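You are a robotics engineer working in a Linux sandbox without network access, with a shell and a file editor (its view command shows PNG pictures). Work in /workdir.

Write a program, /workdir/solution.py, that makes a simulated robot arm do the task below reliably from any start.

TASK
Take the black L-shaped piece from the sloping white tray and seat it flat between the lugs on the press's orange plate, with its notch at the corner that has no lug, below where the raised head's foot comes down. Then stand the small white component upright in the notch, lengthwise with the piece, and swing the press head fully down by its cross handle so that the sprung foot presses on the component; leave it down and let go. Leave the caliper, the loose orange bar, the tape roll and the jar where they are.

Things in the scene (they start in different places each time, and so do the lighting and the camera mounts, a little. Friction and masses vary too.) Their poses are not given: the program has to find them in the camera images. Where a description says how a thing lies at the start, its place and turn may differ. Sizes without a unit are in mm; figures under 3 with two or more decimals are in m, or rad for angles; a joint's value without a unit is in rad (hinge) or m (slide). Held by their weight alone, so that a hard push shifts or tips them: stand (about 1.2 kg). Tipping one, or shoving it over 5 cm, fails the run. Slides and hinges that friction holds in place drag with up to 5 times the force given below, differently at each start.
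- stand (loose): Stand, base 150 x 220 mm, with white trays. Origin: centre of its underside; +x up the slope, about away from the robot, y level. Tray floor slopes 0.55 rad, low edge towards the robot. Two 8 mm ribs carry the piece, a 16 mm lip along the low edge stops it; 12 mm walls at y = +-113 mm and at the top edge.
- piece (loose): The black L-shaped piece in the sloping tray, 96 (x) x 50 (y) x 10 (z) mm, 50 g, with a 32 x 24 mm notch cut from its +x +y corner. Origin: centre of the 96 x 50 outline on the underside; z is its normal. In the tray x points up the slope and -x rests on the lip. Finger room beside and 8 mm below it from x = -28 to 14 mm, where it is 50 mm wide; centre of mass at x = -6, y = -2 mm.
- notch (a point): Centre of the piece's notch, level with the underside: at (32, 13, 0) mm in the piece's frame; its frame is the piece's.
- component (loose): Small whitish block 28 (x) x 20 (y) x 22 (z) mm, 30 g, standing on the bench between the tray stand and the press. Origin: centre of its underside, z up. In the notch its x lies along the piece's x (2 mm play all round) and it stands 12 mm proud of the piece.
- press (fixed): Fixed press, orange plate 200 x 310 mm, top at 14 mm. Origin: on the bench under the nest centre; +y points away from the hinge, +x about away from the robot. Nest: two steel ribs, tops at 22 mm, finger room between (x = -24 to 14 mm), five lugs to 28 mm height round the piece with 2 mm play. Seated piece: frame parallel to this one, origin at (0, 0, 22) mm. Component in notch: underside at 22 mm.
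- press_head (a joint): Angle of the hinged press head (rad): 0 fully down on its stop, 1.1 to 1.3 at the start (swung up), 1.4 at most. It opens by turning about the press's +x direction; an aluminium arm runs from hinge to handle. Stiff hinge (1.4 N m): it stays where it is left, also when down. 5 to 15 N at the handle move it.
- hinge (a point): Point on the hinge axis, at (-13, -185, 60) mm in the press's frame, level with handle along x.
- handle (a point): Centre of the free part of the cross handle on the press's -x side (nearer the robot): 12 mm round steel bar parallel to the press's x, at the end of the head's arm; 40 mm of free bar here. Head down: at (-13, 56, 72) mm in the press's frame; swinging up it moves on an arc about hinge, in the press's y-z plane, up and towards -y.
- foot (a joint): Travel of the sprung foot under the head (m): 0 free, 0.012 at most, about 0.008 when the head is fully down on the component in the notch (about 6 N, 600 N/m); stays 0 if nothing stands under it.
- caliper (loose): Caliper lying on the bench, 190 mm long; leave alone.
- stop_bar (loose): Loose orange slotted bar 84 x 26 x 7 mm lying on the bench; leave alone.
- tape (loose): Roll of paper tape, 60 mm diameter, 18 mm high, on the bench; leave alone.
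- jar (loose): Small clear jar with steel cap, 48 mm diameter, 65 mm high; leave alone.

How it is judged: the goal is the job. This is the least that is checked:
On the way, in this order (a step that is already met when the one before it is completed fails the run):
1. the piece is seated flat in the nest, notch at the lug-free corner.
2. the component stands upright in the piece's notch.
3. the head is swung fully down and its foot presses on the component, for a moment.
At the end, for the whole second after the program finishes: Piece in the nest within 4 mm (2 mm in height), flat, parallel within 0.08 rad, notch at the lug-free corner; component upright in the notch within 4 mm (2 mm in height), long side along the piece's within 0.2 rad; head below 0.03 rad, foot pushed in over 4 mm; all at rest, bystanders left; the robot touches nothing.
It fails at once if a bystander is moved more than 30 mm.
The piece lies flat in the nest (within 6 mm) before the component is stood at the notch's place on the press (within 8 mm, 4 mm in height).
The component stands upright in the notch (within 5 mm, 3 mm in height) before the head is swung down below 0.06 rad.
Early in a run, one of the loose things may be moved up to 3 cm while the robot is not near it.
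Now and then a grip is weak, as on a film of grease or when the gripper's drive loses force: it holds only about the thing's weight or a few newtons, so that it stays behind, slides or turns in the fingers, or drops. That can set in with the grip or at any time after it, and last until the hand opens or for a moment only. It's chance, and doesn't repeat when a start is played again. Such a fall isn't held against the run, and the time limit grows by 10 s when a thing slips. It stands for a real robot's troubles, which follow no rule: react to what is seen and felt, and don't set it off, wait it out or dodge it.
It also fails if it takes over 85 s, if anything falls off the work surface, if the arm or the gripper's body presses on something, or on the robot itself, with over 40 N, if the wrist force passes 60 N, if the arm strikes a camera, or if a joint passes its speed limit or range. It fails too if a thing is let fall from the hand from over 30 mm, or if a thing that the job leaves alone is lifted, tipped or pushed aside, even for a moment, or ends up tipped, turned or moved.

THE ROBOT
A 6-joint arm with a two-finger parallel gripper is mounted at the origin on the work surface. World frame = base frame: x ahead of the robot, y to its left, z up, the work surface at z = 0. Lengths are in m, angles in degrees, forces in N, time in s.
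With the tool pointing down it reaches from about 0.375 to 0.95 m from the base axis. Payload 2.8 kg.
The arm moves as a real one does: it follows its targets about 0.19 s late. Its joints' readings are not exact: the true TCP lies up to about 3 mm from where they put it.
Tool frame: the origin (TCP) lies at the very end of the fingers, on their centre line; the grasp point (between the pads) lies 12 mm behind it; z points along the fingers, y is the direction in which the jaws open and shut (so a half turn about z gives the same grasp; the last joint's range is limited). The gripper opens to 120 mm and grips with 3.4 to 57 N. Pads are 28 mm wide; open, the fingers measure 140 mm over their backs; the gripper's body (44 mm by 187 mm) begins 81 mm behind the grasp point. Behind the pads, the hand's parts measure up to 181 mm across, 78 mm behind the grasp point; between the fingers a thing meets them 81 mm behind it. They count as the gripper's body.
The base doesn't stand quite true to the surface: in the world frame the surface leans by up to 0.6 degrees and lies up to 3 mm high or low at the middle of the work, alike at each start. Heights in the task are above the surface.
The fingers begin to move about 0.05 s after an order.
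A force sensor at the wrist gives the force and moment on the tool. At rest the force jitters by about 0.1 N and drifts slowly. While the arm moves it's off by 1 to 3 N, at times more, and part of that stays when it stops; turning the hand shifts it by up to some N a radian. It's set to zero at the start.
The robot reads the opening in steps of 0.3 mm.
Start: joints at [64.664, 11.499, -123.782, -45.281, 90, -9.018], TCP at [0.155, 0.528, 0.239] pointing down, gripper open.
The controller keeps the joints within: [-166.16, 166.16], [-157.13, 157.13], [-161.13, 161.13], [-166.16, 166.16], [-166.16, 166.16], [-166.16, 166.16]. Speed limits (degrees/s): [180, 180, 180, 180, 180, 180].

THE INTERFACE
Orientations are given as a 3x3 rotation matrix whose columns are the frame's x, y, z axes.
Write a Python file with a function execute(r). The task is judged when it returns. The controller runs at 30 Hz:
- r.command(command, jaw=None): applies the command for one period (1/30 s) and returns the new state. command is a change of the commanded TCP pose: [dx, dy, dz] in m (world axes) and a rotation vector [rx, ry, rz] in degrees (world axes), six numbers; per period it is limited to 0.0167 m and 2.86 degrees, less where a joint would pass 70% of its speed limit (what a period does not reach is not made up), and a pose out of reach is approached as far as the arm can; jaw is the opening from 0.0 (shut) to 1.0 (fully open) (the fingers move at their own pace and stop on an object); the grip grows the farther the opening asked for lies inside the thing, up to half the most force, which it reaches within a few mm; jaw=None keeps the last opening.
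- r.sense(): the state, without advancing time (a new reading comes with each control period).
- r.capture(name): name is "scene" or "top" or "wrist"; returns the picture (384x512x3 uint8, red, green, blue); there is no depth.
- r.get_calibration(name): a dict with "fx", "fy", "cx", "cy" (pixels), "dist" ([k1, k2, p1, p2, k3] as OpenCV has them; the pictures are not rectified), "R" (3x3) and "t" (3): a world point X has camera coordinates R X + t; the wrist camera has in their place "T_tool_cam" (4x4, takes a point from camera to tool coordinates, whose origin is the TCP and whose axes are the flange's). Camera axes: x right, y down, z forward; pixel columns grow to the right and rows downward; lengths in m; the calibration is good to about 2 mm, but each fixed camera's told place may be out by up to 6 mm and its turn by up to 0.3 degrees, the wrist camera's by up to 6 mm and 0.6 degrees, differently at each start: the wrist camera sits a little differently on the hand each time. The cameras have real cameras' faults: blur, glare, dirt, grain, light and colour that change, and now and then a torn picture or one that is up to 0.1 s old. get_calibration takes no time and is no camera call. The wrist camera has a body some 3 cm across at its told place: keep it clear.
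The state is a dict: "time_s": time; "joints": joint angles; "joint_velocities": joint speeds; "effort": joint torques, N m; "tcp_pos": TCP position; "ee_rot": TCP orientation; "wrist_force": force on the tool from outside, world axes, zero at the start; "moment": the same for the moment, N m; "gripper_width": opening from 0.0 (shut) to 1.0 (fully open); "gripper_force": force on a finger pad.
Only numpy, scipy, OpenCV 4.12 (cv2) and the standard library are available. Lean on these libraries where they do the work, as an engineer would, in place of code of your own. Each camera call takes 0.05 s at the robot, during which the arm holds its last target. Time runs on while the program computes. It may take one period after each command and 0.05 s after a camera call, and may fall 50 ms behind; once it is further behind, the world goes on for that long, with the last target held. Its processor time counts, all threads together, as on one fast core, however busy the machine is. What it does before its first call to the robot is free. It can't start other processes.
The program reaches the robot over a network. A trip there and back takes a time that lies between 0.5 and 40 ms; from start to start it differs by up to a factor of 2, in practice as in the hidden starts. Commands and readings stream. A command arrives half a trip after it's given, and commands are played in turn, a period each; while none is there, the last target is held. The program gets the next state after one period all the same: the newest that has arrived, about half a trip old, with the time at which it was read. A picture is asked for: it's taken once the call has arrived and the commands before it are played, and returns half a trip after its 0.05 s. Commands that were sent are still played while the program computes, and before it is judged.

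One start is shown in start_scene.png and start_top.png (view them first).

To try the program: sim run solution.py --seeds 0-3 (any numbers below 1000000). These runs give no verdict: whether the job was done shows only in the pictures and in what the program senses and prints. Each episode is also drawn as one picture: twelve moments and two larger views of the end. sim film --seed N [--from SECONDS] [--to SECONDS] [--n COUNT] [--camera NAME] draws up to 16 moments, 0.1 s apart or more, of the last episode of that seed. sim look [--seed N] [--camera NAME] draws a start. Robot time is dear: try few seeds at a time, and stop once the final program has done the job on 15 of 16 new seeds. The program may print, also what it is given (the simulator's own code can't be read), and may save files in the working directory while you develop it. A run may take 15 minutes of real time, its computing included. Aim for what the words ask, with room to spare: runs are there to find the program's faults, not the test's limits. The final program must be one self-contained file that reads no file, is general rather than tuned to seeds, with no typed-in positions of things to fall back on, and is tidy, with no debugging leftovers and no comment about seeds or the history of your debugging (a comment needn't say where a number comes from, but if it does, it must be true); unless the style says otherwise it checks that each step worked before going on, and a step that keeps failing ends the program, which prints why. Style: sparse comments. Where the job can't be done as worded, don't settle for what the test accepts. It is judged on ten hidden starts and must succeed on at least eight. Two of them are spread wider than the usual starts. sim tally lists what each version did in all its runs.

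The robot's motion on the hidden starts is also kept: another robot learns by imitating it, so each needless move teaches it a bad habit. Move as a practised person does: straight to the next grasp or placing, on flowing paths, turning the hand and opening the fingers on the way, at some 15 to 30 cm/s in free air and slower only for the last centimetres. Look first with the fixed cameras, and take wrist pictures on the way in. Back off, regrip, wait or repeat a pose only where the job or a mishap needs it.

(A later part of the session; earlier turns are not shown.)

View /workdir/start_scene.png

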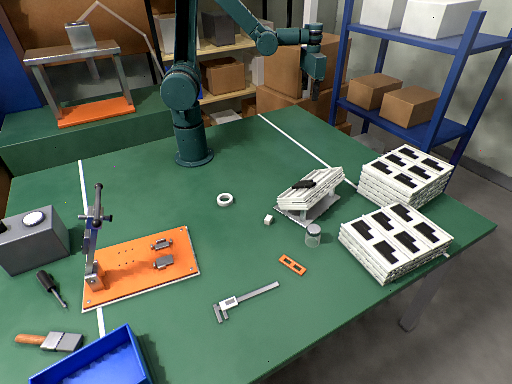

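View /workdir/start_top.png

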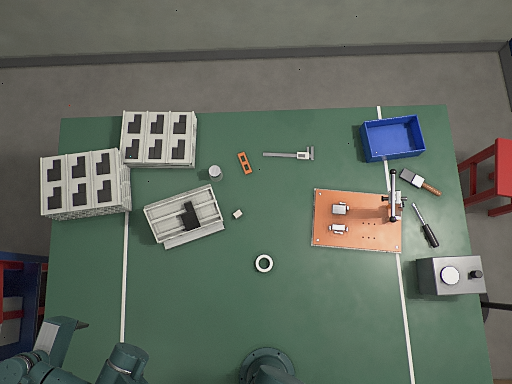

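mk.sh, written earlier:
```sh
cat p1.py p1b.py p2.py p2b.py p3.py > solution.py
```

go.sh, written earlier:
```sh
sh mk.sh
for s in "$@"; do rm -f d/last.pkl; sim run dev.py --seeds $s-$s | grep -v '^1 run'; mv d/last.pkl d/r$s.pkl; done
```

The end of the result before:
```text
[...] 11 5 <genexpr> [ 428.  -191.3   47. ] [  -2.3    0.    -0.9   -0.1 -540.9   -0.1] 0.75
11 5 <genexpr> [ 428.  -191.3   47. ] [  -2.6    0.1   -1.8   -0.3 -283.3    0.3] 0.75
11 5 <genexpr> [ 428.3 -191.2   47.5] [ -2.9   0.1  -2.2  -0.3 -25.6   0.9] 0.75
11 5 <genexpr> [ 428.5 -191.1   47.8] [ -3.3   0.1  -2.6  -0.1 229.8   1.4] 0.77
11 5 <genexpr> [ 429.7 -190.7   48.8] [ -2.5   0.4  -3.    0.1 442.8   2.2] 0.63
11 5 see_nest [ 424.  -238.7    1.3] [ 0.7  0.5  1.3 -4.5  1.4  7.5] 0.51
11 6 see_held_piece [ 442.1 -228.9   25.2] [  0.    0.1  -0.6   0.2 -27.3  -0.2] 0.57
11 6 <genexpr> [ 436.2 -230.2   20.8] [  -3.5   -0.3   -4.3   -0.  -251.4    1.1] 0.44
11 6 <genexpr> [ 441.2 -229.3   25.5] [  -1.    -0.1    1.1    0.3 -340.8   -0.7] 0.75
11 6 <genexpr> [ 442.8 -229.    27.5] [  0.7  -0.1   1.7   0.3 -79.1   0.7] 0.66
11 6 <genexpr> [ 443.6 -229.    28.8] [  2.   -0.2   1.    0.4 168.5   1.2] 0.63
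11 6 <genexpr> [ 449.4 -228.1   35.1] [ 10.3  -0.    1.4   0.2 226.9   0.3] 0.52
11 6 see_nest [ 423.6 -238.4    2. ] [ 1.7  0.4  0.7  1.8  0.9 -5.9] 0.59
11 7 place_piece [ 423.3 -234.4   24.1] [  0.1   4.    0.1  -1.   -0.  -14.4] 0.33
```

```bash
cd /workdir; python3 - <<'E'
s=open('p1.py').read()
a=s.index("# An edge sample");b=s.index("def box")
s=s[:a]+'''# A colour is a set of weights on red, green, blue and saturation, and a fifth weight for
# brightness steps of either sign. An edge sample is a row: point, direction, and the colour
# whose response is higher on its left than on its right.

RED, GREEN, BLUE, SATURATION, EITHER = np.eye(5)
GREY = (RED + GREEN + BLUE) / 3
WHITE = 0.8 * RED - 0.2 * GREEN + 0.4 * BLUE
ORANGE = RED - GREEN
STEEL = BLUE - 0.35 * RED
# Glare can turn the black piece white, but never coloured.
NEUTRAL = 0.6 * EITHER - 0.5 * SATURATION


'''+s[b:]
s=s.replace('''def silhouette(outline, height, eye, colour, spacing):
    """Outer edges of an upright prism as seen from eye."""
    edges = loop(raised(outline, height), colour, spacing)
    facing = np.sum(np.cross(edges[:, 3:6], UP) * (eye - edges[:, :3]), 1) > 0
    edges[facing, 2] = 0
    return edges
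''','''def silhouette(top, eye):
    """Outer edges of an upright prism as seen from eye, given the edges of its top."""
    edges = top.copy()
    facing = np.sum(np.cross(top[:, 3:6], UP) * (eye - top[:, :3]), 1) > 0
    edges[facing, 2] = 0
    return edges
''')
open('p1.py','w').write(s)
s=open('p1b.py').read()
a=s.index("def piece_edges(");b=s.index("def handle_edges")
s=s[:a]+'''PIECE_DARK = loop(raised(PIECE, PIECE_HEIGHT), -GREY, 4 * MM)
PIECE_NEUTRAL = loop(raised(PIECE, PIECE_HEIGHT), NEUTRAL, 3 * MM)
BLOCK_WHITE = loop(raised(BLOCK, BLOCK_HEIGHT), WHITE, 2 * MM)
BLOCK_NEUTRAL = loop(raised(BLOCK, BLOCK_HEIGHT), NEUTRAL, 2 * MM)


def piece_edges(eye):
    return silhouette(PIECE_DARK, eye)


def piece_edges_on_press(eye):
    return PIECE_NEUTRAL


def tray_edges(eye):
    return loop(raised(TRAY, 4 * MM), WHITE, 10 * MM)


def block_edges(eye):
    return BLOCK_WHITE


def block_edges_on_press(eye):
    return BLOCK_NEUTRAL


'''+s[b:]
open('p1b.py','w').write(s)
s=open('p2.py').read()
s=s.replace('''        self.rgb = cv2.GaussianBlur(cv2.LUT(picture, TONE), (5, 5), 0.8)
''','''        planes = cv2.split(cv2.GaussianBlur(cv2.LUT(picture, TONE), (5, 5), 0.8))
        high, low = np.maximum.reduce(planes), np.minimum.reduce(planes)
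        self.image = cv2.merge([*planes, 255 * (high - low) / (high + 60)])
''').replace("cv2.remap(self.rgb,","cv2.remap(self.image,")
s=s.replace('''        rgb, clear = self.sample(uv[:, None] + steps[:, None] * normal[:, None])
        profile = np.einsum("nsc,nc->ns", rgb, edges[:, 6:])
        drop = (profile[:, :-4] - profile[:, 4:]) * (clear[:, :-4] & clear[:, 4:])
''','''        profile, clear = self.sample(uv[:, None] + steps[:, None] * normal[:, None])
        drop = response(profile[:, :-4] - profile[:, 4:], edges) * (clear[:, :-4] & clear[:, 4:])
''')
s=s.replace("    drop = ((inner - outer) @ edges[:, 6:, None].astype(np.float32))[..., 0]\n","    drop = response(inner - outer, edges)\n")
s=s.replace('''class View:''','''def response(steps, edges):
    """How well colour steps, a row of them per edge sample, suit those edges."""
    signed = steps @ edges[:, 6:10, None].astype(np.float32)
    return signed[..., 0] + edges[:, 10:] * np.abs(steps @ GREY[:4].astype(np.float32))


class View:''')
open('p2.py','w').write(s)
s=open('p2b.py').read()
s=s.replace('''    rgb, clear = view.sample(view.project(plane, grid(half_x, half_y, step)))
    image = rgb @ colour.astype(np.float32)''','''    pixels, clear = view.sample(view.project(plane, grid(half_x, half_y, step)))
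    image = pixels @ colour[:4].astype(np.float32)''')
open('p2b.py','w').write(s)
E
sh mk.sh
cat > off.py <<'E'
# offline: rebuild views from logs
import pickle,numpy as np,cv2,solution as S
from solution import *
np.set_printoptions(precision=1,suppress=True,linewidth=200)
class Fake:
    def __init__(s,cal): s.cal=cal
    def get_calibration(s,n): return s.cal[n]
    def sense(s): return s.st
    def capture(s,n): s.st=s.after; return s.pic
def load(seed):
    log,pics,fits,cal=pickle.load(open(f'd/r{seed}.pkl','rb'))
    r=Fake(cal);r.st=pics[0][2];j=Job(r);j.mount,_=calibrate_wrist([p for p in pics if p[0]=='wrist'][0][1],cal['wrist'])
    def view(i):
        j.arm.state=r.st=pics[i][2];r.after=pics[i][3];r.pic=pics[i][1];return j.wrist_view()
    return j,view,fits,pics
def draw(v,items,txt='',box=(20,340,96,416),k=2):
    im=cv2.resize(v.image[box[0]:box[1],box[2]:box[3],2::-1].astype('u1'),None,fx=k,fy=k,interpolation=cv2.INTER_CUBIC)
    for (T,e),col in zip(items,[(0,0,255),(255,255,0),(0,255,0),(255,0,255)]):
        for u in v.project(T,e[:,:3]):
            if 0<=u[1]<383 and 0<=u[0]<511 and v.clear[int(u[1]+.5),int(u[0]+.5)]: cv2.circle(im,(int((u[0]-box[2]+.5)*k),int((u[1]-box[0]+.5)*k)),1,col,-1)
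    cv2.putText(im,txt,(5,18),0,.55,(255,255,255),1);return im
def sheet(ims,n=3):
    while len(ims)%n: ims.append(ims[0]*0)
    cv2.imwrite('a.png',np.vstack([np.hstack(ims[j:j+n]) for j in range(0,len(ims),n)]))
E
cat > t.py <<'E'
from off import *
ims=[]
for s in (1,10,11):
    j,view,fits,pics=load(s)
    f=[f for f in fits if f[1]=='see_held_piece'][0];v=view(f[0])
    st=f[2]@frame(z=.0018)
    T,q=fit([v],st,piece_edges_on_press,[2 * MM, 0.3 * MM, MM, 0.003, 0.015, 0.003],(5,3,2));print(s,'held',offset(st,T)*1e3,q)
    ims.append(draw(v,[(T,PIECE_NEUTRAL)],box=(110,330,150,370),k=3))
    for nm in('place_piece','see_notch'):
      for f in [f for f in fits if f[1]==nm][-1:]:
        v=view(f[0]);P=[f for f in fits if f[1]=='see_nest'][-1][3];st=P@SEAT
        T,q=fit([v],st,piece_edges_on_press,[1.5 * MM, 1.5 * MM, MM, 0.01, 0.01, 0.02],(5,3,2));print(s,nm,offset(st,T)*1e3,q)
        ims.append(draw(v,[(T,PIECE_NEUTRAL)],box=(110,330,150,370),k=3))
ims.append(cv2.cvtColor(cv2.resize(view(5).image[110:330,150:370,3].astype('u1'),None,fx=3,fy=3),cv2.COLOR_GRAY2BGR))
sheet(ims)
E
python3 t.py
```

View /workdir/a.png

```text
1 held [-0.2  0.2 -1.1 -0.2  0.1  0.5] 1.0
1 place_piece [-0.1  0.1 -0.8  0.   2.6  6.1] 0.8767123287671232
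1 see_notch [  1.6   0.4   0.   -0.5  -0.2 -12. ] 0.813953488372093
10 held [ 0.  -0.1 -0.1  0.3 -0.9  1.5] 0.9791666666666666
10 place_piece [ 0.7 -0.1 -0.9  0.5  2.1  3.4] 0.8356164383561644
10 see_notch [ 1.7 -0.4 -0.1  0.9  0.9 -9.4] 0.7906976744186046
11 held [ 0.2  0.  -1.2  0.  -3.2  1.2] 0.9264705882352942
11 place_piece [ 0.   3.6 -0.1 -1.8 -4.4 -9.5] 0.5797101449275363
```

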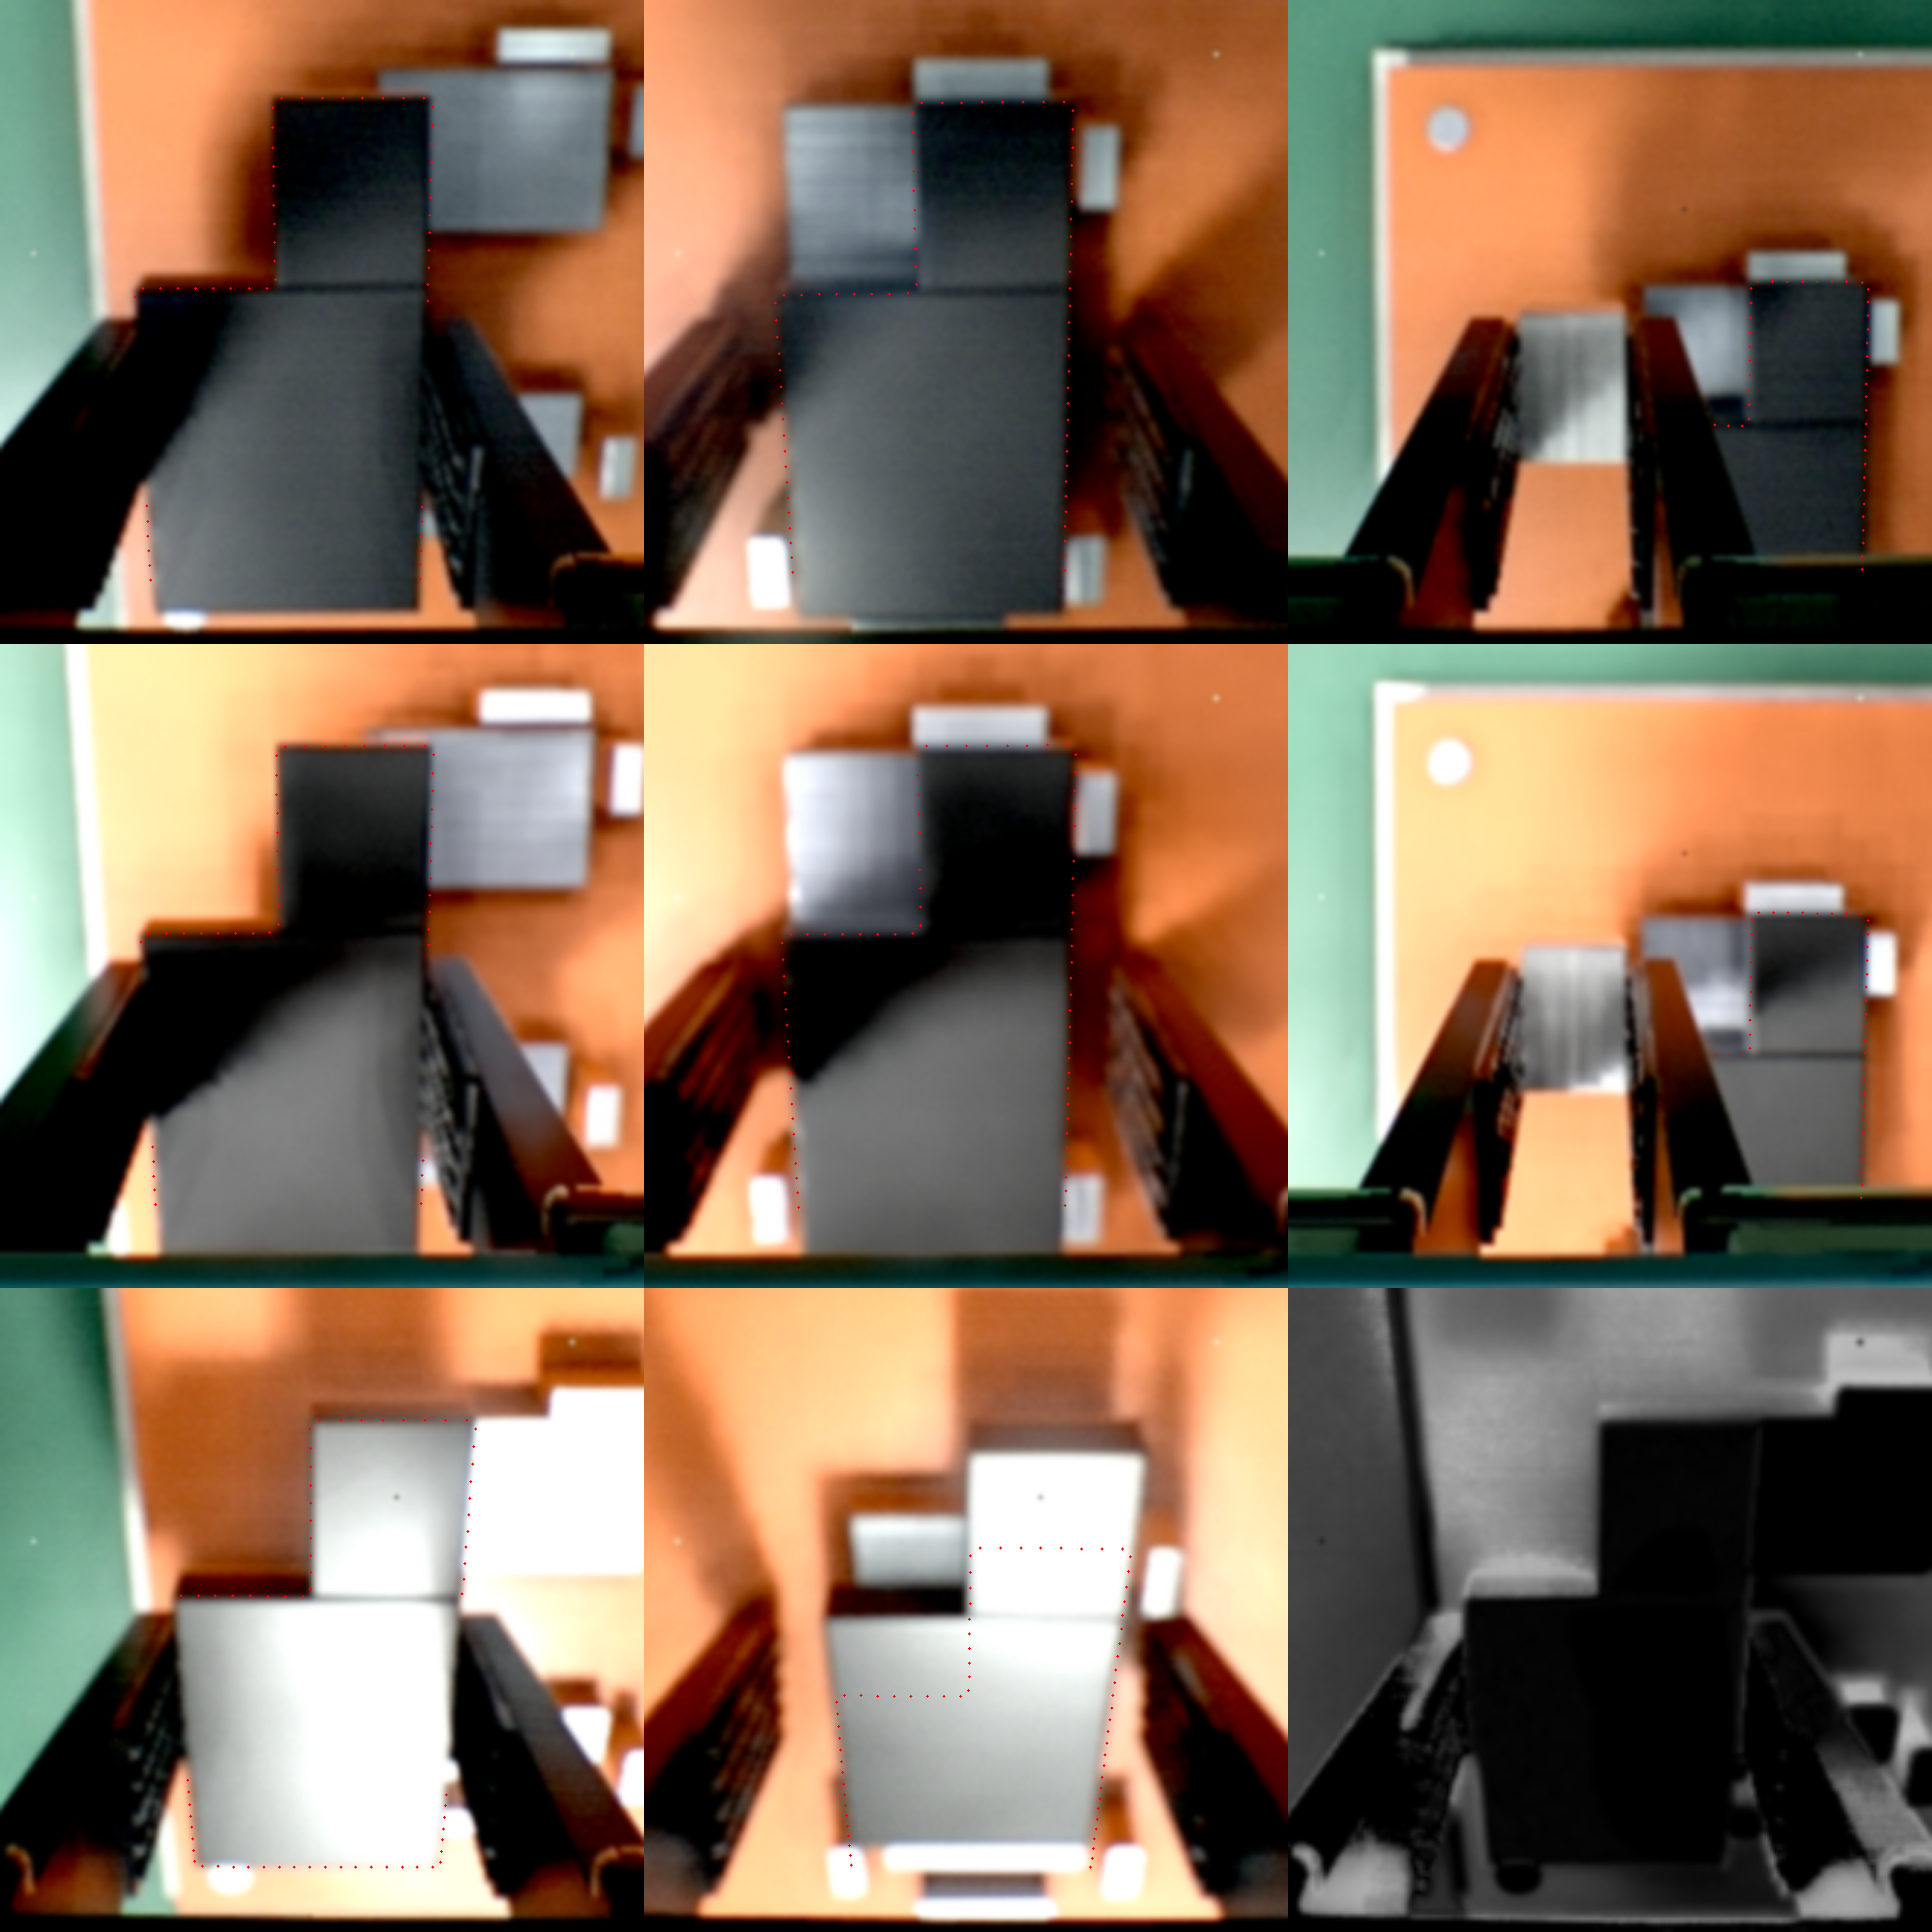

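```bash
cd /workdir; python3 fl.py 11 3.3 4.2 6.3 7.6| cut -c1-110; cat > t.py <<'E'
from off import *
ims=[]
j,view,fits,pics=load(11)
f=[f for f in fits if f[1]=='see_held_piece'][0]
for i in (5,6):
    v=view(i)
    if i==5: held=inv(v.tool)@f[2]@frame(z=.001)
    j.held=held;j.press=frame(.4235,-.239,.001,6*DEG);P,q=j.see_nest(v);print(P[:3,3]*1e3,hand_angles(P@FLIP)/DEG,q,offset(held,j.held)*1e3,hand_angles(v.tool)/DEG,offset(P@SEAT,v.tool@j.held)*1e3)
    ims.append(draw(v,[(v.tool@j.held,PIECE_NEUTRAL),(P,PRESS_EDGES)],box=(0,340,20,500)))
sheet(ims,2)
E
python3 t.py
```

View /workdir/a.png

```text
3.31 [344.5 315.2  86.7] [338.  312.8  93.1] [ 0.   0.5 -0.3] 76.0 0.0 23.2
3.34 [344.5 315.2  86.7] [338.8 312.8  90.5] [ 0.2  0.5 -0.3] 76.0 0.0 18.1
3.38 [344.5 315.2  86.7] [339.5 312.8  88.5] [-0.4  1.1 -0.6] 76.0 0.0 13.1
3.41 [344.5 315.2  86.7] [340.1 312.9  87.2] [-0.2  0.5 -0.2] 76.0 0.0 8.9
3.44 [344.5 315.2  86.7] [340.8 313.2  86.6] [ 0.6 -0.   0.3] 76.0 0.0 5.8
3.48 [344.5 315.2  86.7] [341.5 313.6  86.4] [0.2 0.6 1.2] 76.0 0.0 4.2
3.51 [344.5 315.2  86.7] [342.  313.9  86.3] [-0.3 -0.3  1.4] 74.8 0.0 3.0
3.54 [344.5 315.2  86.7] [342.5 314.2  86.3] [-0.2 -0.   1.1] 69.9 0.0 2.0
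3.58 [344.5 315.2  86.7] [342.8 314.4  86.4] [-0.4 -0.1  0.7] 62.5 0.0 1.5
3.61 [344.5 315.2  86.7] [343.1 314.6  86.5] [-0.2 -0.1  0.8] 54.1 0.0 1.1
3.64 [344.5 315.2  86.7] [343.2 314.7  86.6] [-1.   0.5  1.3] 49.8 28.5 0.6
3.67 [344.5 315.2  86.7] [343.3 314.7  86.5] [-2.1 -0.3  2. ] 49.8 28.5 0.7
3.71 [344.1 315.1  87.4] [343.3 314.8  86.6] [-2.8 -0.4  2.8] 49.8 28.5 0.5
3.74 [343.6 315.   88.2] [343.3 314.9  86.6] [-3.1 -0.3  3.1] 49.8 28.5 0.5
3.77 [342.6 314.6  90.1] [343.4 314.9  86.6] [-2.5 -0.4  2.9] 49.8 28.5 0.5
3.81 [341.2 313.8  92.6] [343.5 314.9  86.6] [-2.2 -0.5  2.5] 49.8 28.5 0.2
3.84 [339.5 312.2  95.7] [343.5 314.9  86.6] [-1.9 -0.5  2.3] 49.8 28.5 0.2
3.88 [337.9 309.5  99.2] [343.5 314.9  86.6] [-2.2 -0.3  2.4] 49.8 28.5 0.1
3.91 [336.4 305.8 102.7] [343.5 314.9  86.6] [-0.9  0.1 -0.1] 49.8 28.5 2.8
3.94 [335.1 300.9 106.1] [343.8 315.1  87.6] [ 0.8  1.1 -1.9] 49.8 28.5 7.5
3.98 [334.2 294.9 109.4] [343.8 314.8  90.2] [ 1.3  1.6 -0. ] 49.8 28.5 13.6
4.01 [333.5 287.8 112.6] [342.5 313.8  93.1] [ 1.2  2.1 -0.5] 49.8 28.5 15.2
4.04 [333.2 279.7 115.5] [340.8 311.3  95.7] [ 0.1  1.8 -0.5] 49.8 28.5 18.2
4.08 [333.2 270.8 118. ] [339.3 307.6  98.4] [ 0.3 -0.2  0.1] 49.8 28.5 21.0
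4.11 [333.4 261.9 120.1] [337.6 303.  100.8] [-0.9 -0.4 -1.8] 49.8 28.5 22.7
4.14 [333.9 252.9 121.9] [336.4 298.  103.6] [-2.4  0.8 -3. ] 49.8 28.5 24.5
4.17 [334.5 243.8 123.5] [335.8 292.3 107. ] [-1.6  1.  -1.3] 49.8 28.5 25.9
6.31 [ 408.1 -203.8   53.5] [ 423.3 -190.7   49.7] [-0.1  0.1 -0.3] 49.8 28.5 2.6
6.34 [ 408.1 -203.8   53.5] [ 423.6 -191.2   49.5] [ 0.3 -0.4 -0.5] 49.8 28.5 1.9
6.38 [ 408.1 -203.8   53.5] [ 423.9 -191.5   49.3] [-0.7 -0.  -0.1] 49.8 28.5 1.4
6.55 [ 408.2 -204.2   53.5] [ 424.6 -192.4   48.9] [-0.1  0.6  0.1] 49.8 28.5 0.4
6.58 [ 408.6 -205.5   53.2] [ 424.6 -192.5   48.8] [-0.3  0.5  0.1] 49.8 28.5 0.4
6.62 [ 409.1 -207.5   52.8] [ 424.7 -192.6   48.8] [-0.2  0.7 -0. ] 49.8 28.5 0.4
6.65 [ 409.9 -210.5   52.2] [ 424.7 -192.7   48.7] [-0.   0.7  0. ] 49.8 28.5 0.5
6.68 [ 410.9 -214.1   51.4] [ 424.8 -192.9   48.7] [-0.2  1.  -0. ] 49.8 28.5 1.3
6.72 [ 411.9 -217.8   50.4] [ 425.  -193.5   48.6] [ 0.4  1.1 -0.6] 49.8 28.5 2.4
6.75 [ 413.  -221.5   49.2] [ 425.4 -194.6   48.4] [-0.3  1.6  0.7] 49.8 28.5 4.5
6.78 [ 414.  -225.1   47.9] [ 426.2 -196.4   48.3] [ 0.2  1.2 -0.7] 49.8 28.5 6.7
6.82 [ 414.9 -228.7   46.4] [ 427.3 -199.    48.2] [-0.1  2.9 -0.6] 49.8 28.5 9.1
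6.85 [ 415.9 -232.1   44.6] [ 428.8 -202.1   48. ] [0.1 1.3 0.5] 49.8 28.5 11.3
6.88 [ 416.7 -235.2   42.3] [ 430.  -205.4   47.5] [1.  0.3 1.4] 49.8 28.5 12.3
6.92 [ 417.4 -237.6   39.6] [ 430.8 -208.6   46.4] [ 1.5 -0.8  1.6] 49.8 28.5 12.2
6.95 [ 417.7 -238.9   37.1] [ 431.5 -211.6   45. ] [1.3 0.1 0.2] 49.8 28.5 12.0
6.98 [ 417.9 -239.3   35.2] [ 432.1 -214.8   43.5] [ 1.4 -0.2  0.3] 49.8 28.5 11.8
7.02 [ 417.9 -239.4   34.1] [ 432.9 -218.    41.7] [-0.8  0.   0.4] 49.8 28.5 12.5
7.05 [ 417.9 -239.4   33.4] [ 433.5 -220.9   39.7] [0.2 0.1 0.4] 49.8 28.5 13.0
7.08 [ 417.9 -239.4   32.8] [ 433.6 -223.    37.3] [ 0.3 -0.2  0.6] 49.8 28.5 13.1
7.12 [ 417.9 -239.4   32.1] [ 433.2 -224.3   34.6] [ 0.1 -0.1 -0.4] 49.8 28.5 12.0
7.15 [ 417.9 -239.4   31.4] [ 432.5 -225.    32.1] [-0.1  0.4  0. ] 49.8 28.5 10.0
7.18 [ 417.9 -239.4   30.8] [ 432.  -225.4   30.1] [-1.5  0.2 -0.5] 49.8 28.5 8.3
7.22 [ 417.9 -239.4   30.1] [ 432.1 -225.9   28.8] [-0.3  0.2 -0.8] 49.8 28.5 6.4
7.25 [ 417.9 -239.4   29.4] [ 432.6 -226.6   28.1] [-0.3  1.4  2.3] 49.8 28.5 7.9
7.28 [ 417.9 -239.4   28.8] [ 433.5 -227.5   27.9] [-0.3  0.8  4. ] 49.8 28.5 6.6
7.32 [ 417.9 -239.4   28.5] [ 434.4 -228.2   27.7] [-1.2  0.1  5.3] 49.8 28.5 5.9
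7.35 [ 417.9 -239.4   28.5] [ 435.  -228.8   27.5] [-1.5  1.3  7.6] 49.8 28.5 5.2
7.38 [ 417.9 -239.4   28.5] [ 435.6 -229.4   27.3] [-1.5  1.3  9.3] 49.8 28.5 4.7
7.42 [ 417.9 -239.4   28.5] [ 436.  -229.7   27. ] [-1.7  0.9 10.4] 49.8 28.5 3.1
7.45 [ 417.9 -239.4   28.5] [ 436.  -229.8   26.4] [-1.7  1.1 10.7] 49.8 28.5 2.6
7.48 [ 417.9 -239.4   28.5] [ 436.  -229.8   26. ] [-2.   1.2 10.3] 49.8 28.5 1.7
7.52 [ 417.9 -239.4   28.5] [ 436.  -229.8   25.7] [-2.1  1.2 10.8] 49.8 28.5 1.3
[ 424.  -238.7    1.3] [ 6.8 -0.1 -0.3] 0.5327868852459017 [-0.  -0.  -0.8  0.1 -1.4  0.4] [  6.4 -12.4  -0.2] [12.7 46.4 26.7  0.7  2.9 -5.6]
[ 422.9 -237.3    0.6] [6.  0.  0.2] 0.546875 [ -0.5   0.2  -1.4  -0.2 -34.9  -0.7] [  6.6 -13.1  -0.8] [ 20.5   6.5   2.8 -17.  -15.9  14.2]
```

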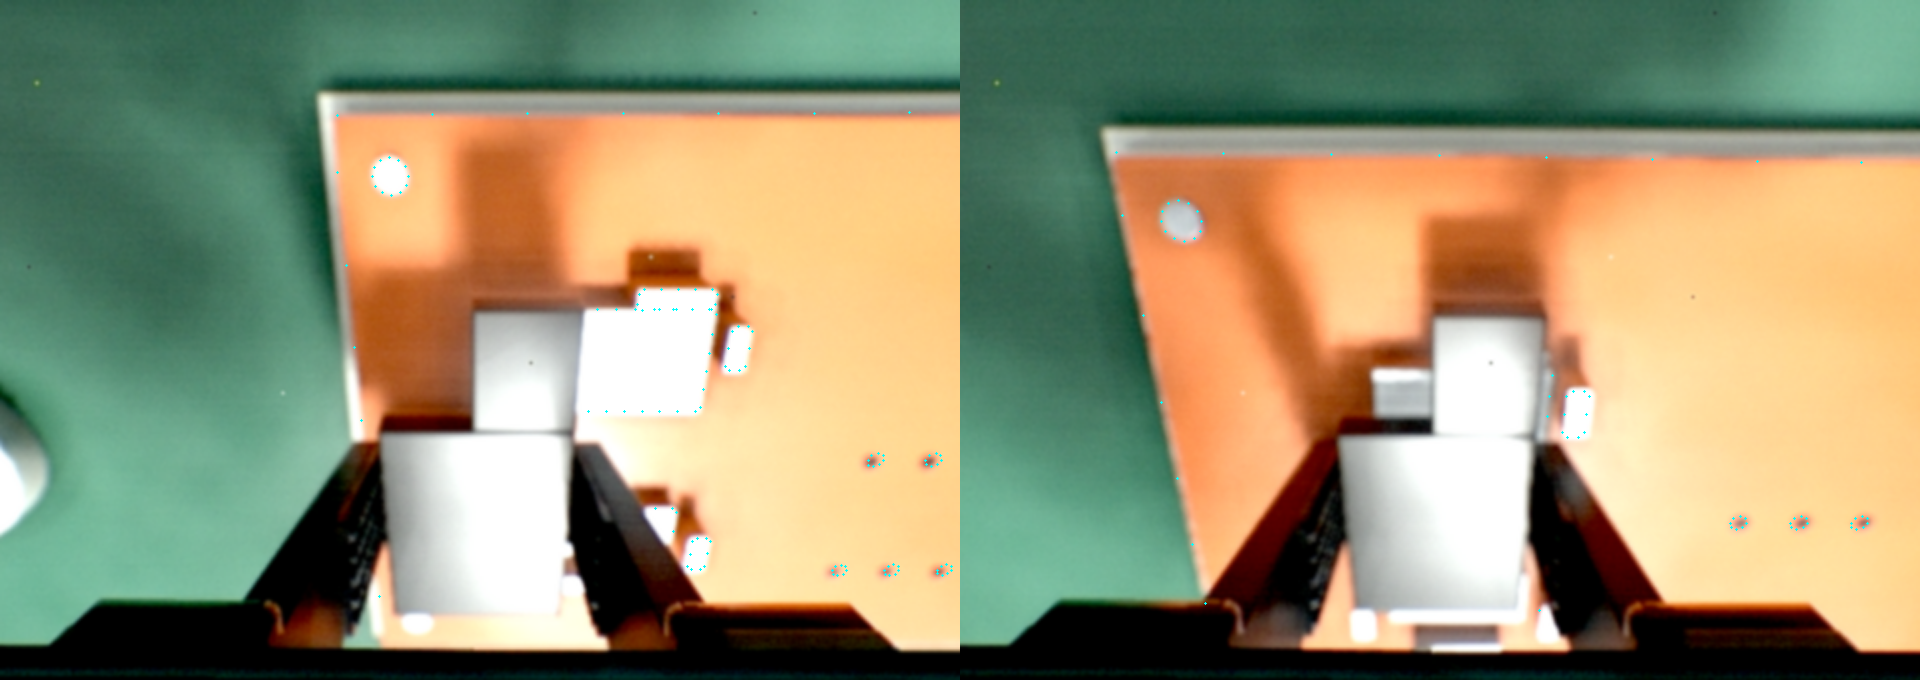

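```bash
cd /workdir; cat > ed.py <<'E'
def rep(f,*pairs):
    s=open(f).read()
    for a,b in zip(pairs[::2],pairs[1::2]):
        if isinstance(a,tuple):
            i=s.index(a[0]);k=s.index(a[1],i);s=s[:i]+b+s[k:]
        else:
            assert a in s,a
            s=s.replace(a,b)
    open(f,'w').write(s)
E
python3 - <<'E'
from ed import rep
rep('p3.py',
("    def path(","        bend = norm("),'''    def route(self, goal, via, turn):
        """Places and hand angles on a Bezier curve, bowed away from the base if the elbow needs it.

        The hand turns during the share `turn` of the way.
        """
        points = np.array([self.target[:3, 3], *via, goal[:3, 3]])
        curve = BPoly(points[:, None], [0, 1])(np.linspace(0, 1, 150))
        way = np.r_[0, np.cumsum(norm(np.diff(curve, axis=0), axis=1) + 1e-7)]
        way /= way[-1]
        share = np.clip((way - turn[0]) / (turn[1] - turn[0]), 0, 1)
        first = hand_angles(self.target)
        angles = first + np.outer(share * share * (3 - 2 * share), hand_angles(goal) - first)
        limit = max(ELBOW_LIMIT, elbow_bend(self.target), elbow_bend(goal)) + 3 * DEG
        outward = np.c_[curve[:, :2] / norm(curve[:, :2], axis=1, keepdims=True), np.full(150, 0.5)]
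        for _ in range(12):
            if max(elbow_bend(frame(*row) @ FLIP) for row in np.c_[curve, angles][5::10]) < limit:
                break
            curve = curve + 10 * MM * outward * np.sin(np.pi * way[:, None]) ** 2
        return curve, angles

    def path(self, goal, via, speed, end_speed, turn):
        """Poses along a route, one per period, within the limits of speed and acceleration."""
        curve, angles = self.route(goal, via, turn)
        steps = norm(np.diff(curve, axis=0), axis=1) + 1e-7
        s = np.r_[0, np.cumsum(steps)]
''',
("    def settle(","    def reach("),'''    def wait_until_slow(self, speed):
        for _ in range(20):
            self.step()
            if np.abs(self.state["joint_velocities"]).max() * DEG * 0.4 < speed:
                break

    def settle(self, speed=0.01):
        """Let the lagging arm slow down, and take up its real pose if commands were cut short."""
        self.wait_until_slow(speed)
        if norm(self.tool[:3, 3] - self.target[:3, 3]) > 6 * MM:
            self.wait_until_slow(0.003)
            if norm(self.tool[:3, 3] - self.target[:3, 3]) > 3 * MM and norm(self.force()) < 6:
                self.target = self.tool

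''',
"arm.halt()","arm.settle()",
"CREEP = 0.02","CREEP = 0.016\nTOUCH = 0.008",
"else CREEP / 2.5","else TOUCH",
"""0.6 * MM) * UP))
        self.step()
""","""0.6 * MM) * UP))
""",
"shifted(goal, 11 * MM * UP), [goal[:3, 3] + 24","shifted(goal, 10 * MM * UP), [goal[:3, 3] + 24",
# swing
"""            speed = min(speed + 0.4 * DT, 0.15, np.sqrt(CREEP ** 2 + 0.4 * max(to_go - 6 * MM, 0)))""",
"""            speed = min(speed + 0.25 * DT, 0.14, np.sqrt(TOUCH ** 2 + 0.3 * max(to_go, 0)))""",
"* 0.5 * MM * DT","* 0.2 * MM * DT",
"min(drag + 11, 38)","min(drag + 10, 38)",
"to_go < -20 * MM","to_go < -16 * MM",
"""            arm.glide(shifted(arm.target, against * (against @ (arm.tool - arm.target)[:3, 3] + MM)))
            arm.step()
""","""            arm.glide(shifted(arm.target, against * (against @ (arm.tool - arm.target)[:3, 3] + MM)))
""",
("    def fit_loose_piece","    def see_held_piece"),'''    def fit_loose_piece(self, view, start, reaches):
        in_tray = start[2, 3] > 0.05
        on_nest = norm(start[:2, 3] - self.press[:2, 3]) < 0.09
        tilt = 0.06 if on_nest or in_tray else 0.004
        spread = [4 * MM, 4 * MM, MM + 0.04 * tilt, tilt, tilt, 0.1]
        return fit([view], start, piece_edges if in_tray else piece_top_edges, spread, reaches)

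    def see_piece(self, view):
        if self.disturbed:
            return self.fit_loose_piece(view, self.piece, (6, 3, 2))
        start, = search(view, self.piece, PIECE, PIECE_HEIGHT, -GREY, 50 * MM,
                        np.arange(-16, 17, 8) * DEG, 2 * MM)
        start = at_height(view, start, PIECE_HEIGHT, TRAY_LEVEL)
        piece, quality = fit_on_slope([view], start, piece_edges, 1.5 * MM, (8, 4, 2))
        if quality < 0.6:
            piece, quality = best(fit_on_slope([view], T, piece_top_edges, MM, (12, 6, 3, 2))
                                  for T in (start, self.piece))
        if quality >= 0.5:
            self.tray, _ = find_tray(view, piece)
        # Against the white tray the piece looks slightly too small, and so too far.
        return at_height(view, piece, PIECE_HEIGHT, piece[2, 3] + MM), quality

''',
"piece_edges_on_press","piece_top_edges",
"if turned_quality > quality + 0.15:","if turned_quality > max(quality + 0.15, 0.7):",
"""        for T in search(view, ground, PIECE, 20 * MM, -GREY, 0.16, yaws, 4 * MM, 3):
            T = shifted(T, 10 * MM * UP)
            heights = (14, 23, 28) if self.over_press(T) else (0, 8)
            starts += [at_height(view, T, PIECE_HEIGHT, ground[2, 3] + h * MM) for h in heights]
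""","""        for colour in (-GREY, -SATURATION):
            for T in search(view, ground, PIECE, 25 * MM, colour, 0.16, yaws, 4 * MM, 2):
                T = shifted(T, 15 * MM * UP)
                heights = (14, 23, 28) if self.over_press(T) else (0, 8)
                starts += [at_height(view, T, PIECE_HEIGHT, ground[2, 3] + h * MM) for h in heights]
        if self.over_press(ground):
            nest, shifts = self.press @ SEAT @ frame(z=3 * MM), grid(0.03, 0.02, 2 * MM).reshape(-1, 3)
            starts.append(nest @ frame(*shifts[contrast_at(view, nest, PIECE_NEUTRAL, shifts).argmax()]))
""",
"quality < 0.55:\n            raise Mishap(\"the piece is now","quality < 0.6:\n            raise Mishap(\"the piece is now",
'''    def look(self, measure, what, least):
        """Measure a pose in a wrist picture, taking another if the picture is poor."""''','''    def look(self, measure, what, least, known=None):
        """Measure a pose in a wrist picture, taking another if the picture is poor."""''',
'''            self.arm.step()
        raise Mishap(f"{what} did not show clearly")''','''            self.arm.step()
        if known is None:
            raise Mishap(f"{what} did not show clearly")
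        return known''',
'"the piece", 0.5)','"the piece", 0.5, self.piece if self.disturbed else None)',
'"the component", 0.6)','"the component", 0.6,\n                               self.block if self.disturbed else None)',
'"the nest", 0.4)','"the nest", 0.35)',
'"the notch", 0.3)','"the notch", 0.45, self.piece)',
"quality < 0.35 or not self.is_seated","quality < 0.6 or not self.is_seated",
"""        lookout = frame(*spot, yaw_of(self.press)) @ FLIP
""","""        spot[:2] *= max(1, 0.42 / norm(spot[:2]))
        lookout = frame(*spot, yaw_of(self.press)) @ FLIP
""",
"""        shape = block_edges_on_press if self.over_press(start) else block_edges
        return fit([view], start, shape, [2 * MM, 2 * MM, 0.3 * MM, 1e-6, 1e-6, 0.1], (4, 2, 2))""",
"""        spread = [2 * MM, 2 * MM, 0.3 * MM, 1e-6, 1e-6, 0.1]
        return fit([view], start, block_top_edges, spread, (4, 2, 2))""",
"block_edges_on_press","block_top_edges",
"[(round(o[0], 1), o[1], round(o[4] / MM), round(o[5], 2))","[(round(float(o[0]), 1), o[1], round(o[4] / MM), round(float(o[5]), 2))",
)
rep('p1b.py',"piece_edges_on_press","piece_top_edges","block_edges_on_press","block_top_edges","TRAY_LEVEL = 92","TRAY_LEVEL = 91")
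E
sh go.sh 11 2 6 9; python3 pk.py 11 2 6 9; python3 show.py 11:1,4,5 2:1,4,5 6:0,1,3 9:1,3,5
```

View /workdir/a.png

```text
seed 11: ran (26.03 s, 0.24 s of it while the program computed)
  peaks (forces smoothed over 0.04 s; joint_speed as a share of its limit): {'wrist_N': 25.66, 'joint_speed': 0.51}
  printed:
    piece left -1.3
    seated [ 0.8 -0.8 -0.9  1.1 -1.9  5.8] 0.76
    plan [(2.9, 0, 169, 0.0), (3.1, 4, 132, 0.0)]
    plan [(1.5, 0, 144, 0.0), (2.0, 1, 181, 0.0)]
    held block [-0. -0.  0.  0.  0. -0.] 1.0
    piece again [ 0.1  0.1  0.1 -0.1 -0.  -2.6]
    block left 0.1
    block in [  0.6  -0.3   0.    0.   -0.  -13.9] 1.0
    swing drag 5.4 push 15.4 el 0.033 give [4.2 3.1 2.2] slack 0
    down -1.8
seed 11 drawn, picture: /workdir/pics/film_23_11.png
seed 2: ran (24.09 s, 0.18 s of it while the program computed)
  peaks (forces smoothed over 0.04 s; joint_speed as a share of its limit): {'wrist_N': 27.39, 'joint_speed': 0.45}
  printed:
    piece left -2.7
    seated [ 1.9 -0.5 -1.2 -0.3 -0.9  8.4] 0.81
    plan [(0.5, 0, 35, 0.0), (1.0, 1, 29, 0.0)]
    plan [(0.4, 0, 30, 0.0), (0.9, 1, 23, 0.0)]
    held block [ 0.  0. -0.  0. -0. -0.] 1.0
    piece again [ 0.1 -0.8  0.   0.  -0.  -2. ]
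    block left 0.7
    block in [ 1.2 -0.2  0.  -0.   0.   4.8] 0.96
    swing drag 4.8 push 16.9 el 0.024 give [3.2 1.7 2.3] slack 0
    down -2.6
seed 2 drawn, picture: /workdir/pics/film_24_2.png
seed 6: ran (24.77 s, 0.24 s of it while the program computed)
  peaks (forces smoothed over 0.04 s; joint_speed as a share of its limit): {'wrist_N': 28.99, 'joint_speed': 0.47}
  printed:
    piece left -2.0
    seated [ 0.7 -0.5 -0.9 -1.1 -2.5 -1.3] 0.79
    plan [(1.8, 0, 160, 0.0), (2.3, 1, 138, 0.0)]
    plan [(1.0, 0, 173, 0.0), (1.5, 1, 155, 0.0)]
    held block [-0.4 -0.   0.1 -0.   0.1  0. ] 1.0
    piece again [ 0.8 -0.7 -0.   0.   0.   1.4]
    block left 0.4
    block in [ 0.  -0.3  0.  -0.  -0.   0.7] 0.94
    swing drag 5.6 push 17.6 el 0.026 give [3.1 3.1 1.8] slack 0
    down -1.7
seed 6 drawn, picture: /workdir/pics/film_25_6.png
seed 9: ran (32.44 s, 0.33 s of it while the program computed)
  peaks (forces smoothed over 0.04 s; joint_speed as a share of its limit): {'wrist_N': 25.99, 'joint_speed': 0.7}
  printed:
    Try 1 to seat the piece: it slipped out of the fingers.
    refound [ 108.1  478.1   90.4   76.9 -518.9  304.6] 0.97
    piece left -1.2
    seated [ 1.9 -0.9 -0.9  0.8  0.5 -3.8] 0.77
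    plan [(2.7, 0, 19, 0.0), (3.1, 4, 75, 0.0)]
    plan [(1.9, 1, 22, 0.0), (3.6, 0, 12, 0.0)]
    held block [ 0.8 -0.   0.   0.   0.1  0. ] 0.47
    piece again [ 1.8 -0.9 -0.1  0.1  0.   5.8]
    block left 1.1
    block in [ 1.4 -0.8  0.   0.  -0.  -0.3] 0.81
    swing drag 5.2 push 16.4 el 0.026 give [2.7 2.6 2.4] slack 0
    down -1.9
seed 9 drawn, picture: /workdir/pics/film_26_9.png
11 [(8.3, 10), (15.8, 9), (20.4, 23), (22.0, 13), (23.4, 26)] j3 min -156.0 j4 -125.0
2 [(13.7, 8), (18.3, 22), (20.4, 13), (21.6, 29)] j3 min -146.0 j4 -136.0
6 [(8.2, 9), (14.7, 9), (19.2, 13), (20.8, 14), (22.2, 31)] j3 min -154.0 j4 -145.0
9 [(22.2, 15), (26.5, 24), (28.4, 12), (29.9, 27)] j3 min -153.0 j4 -144.0
```

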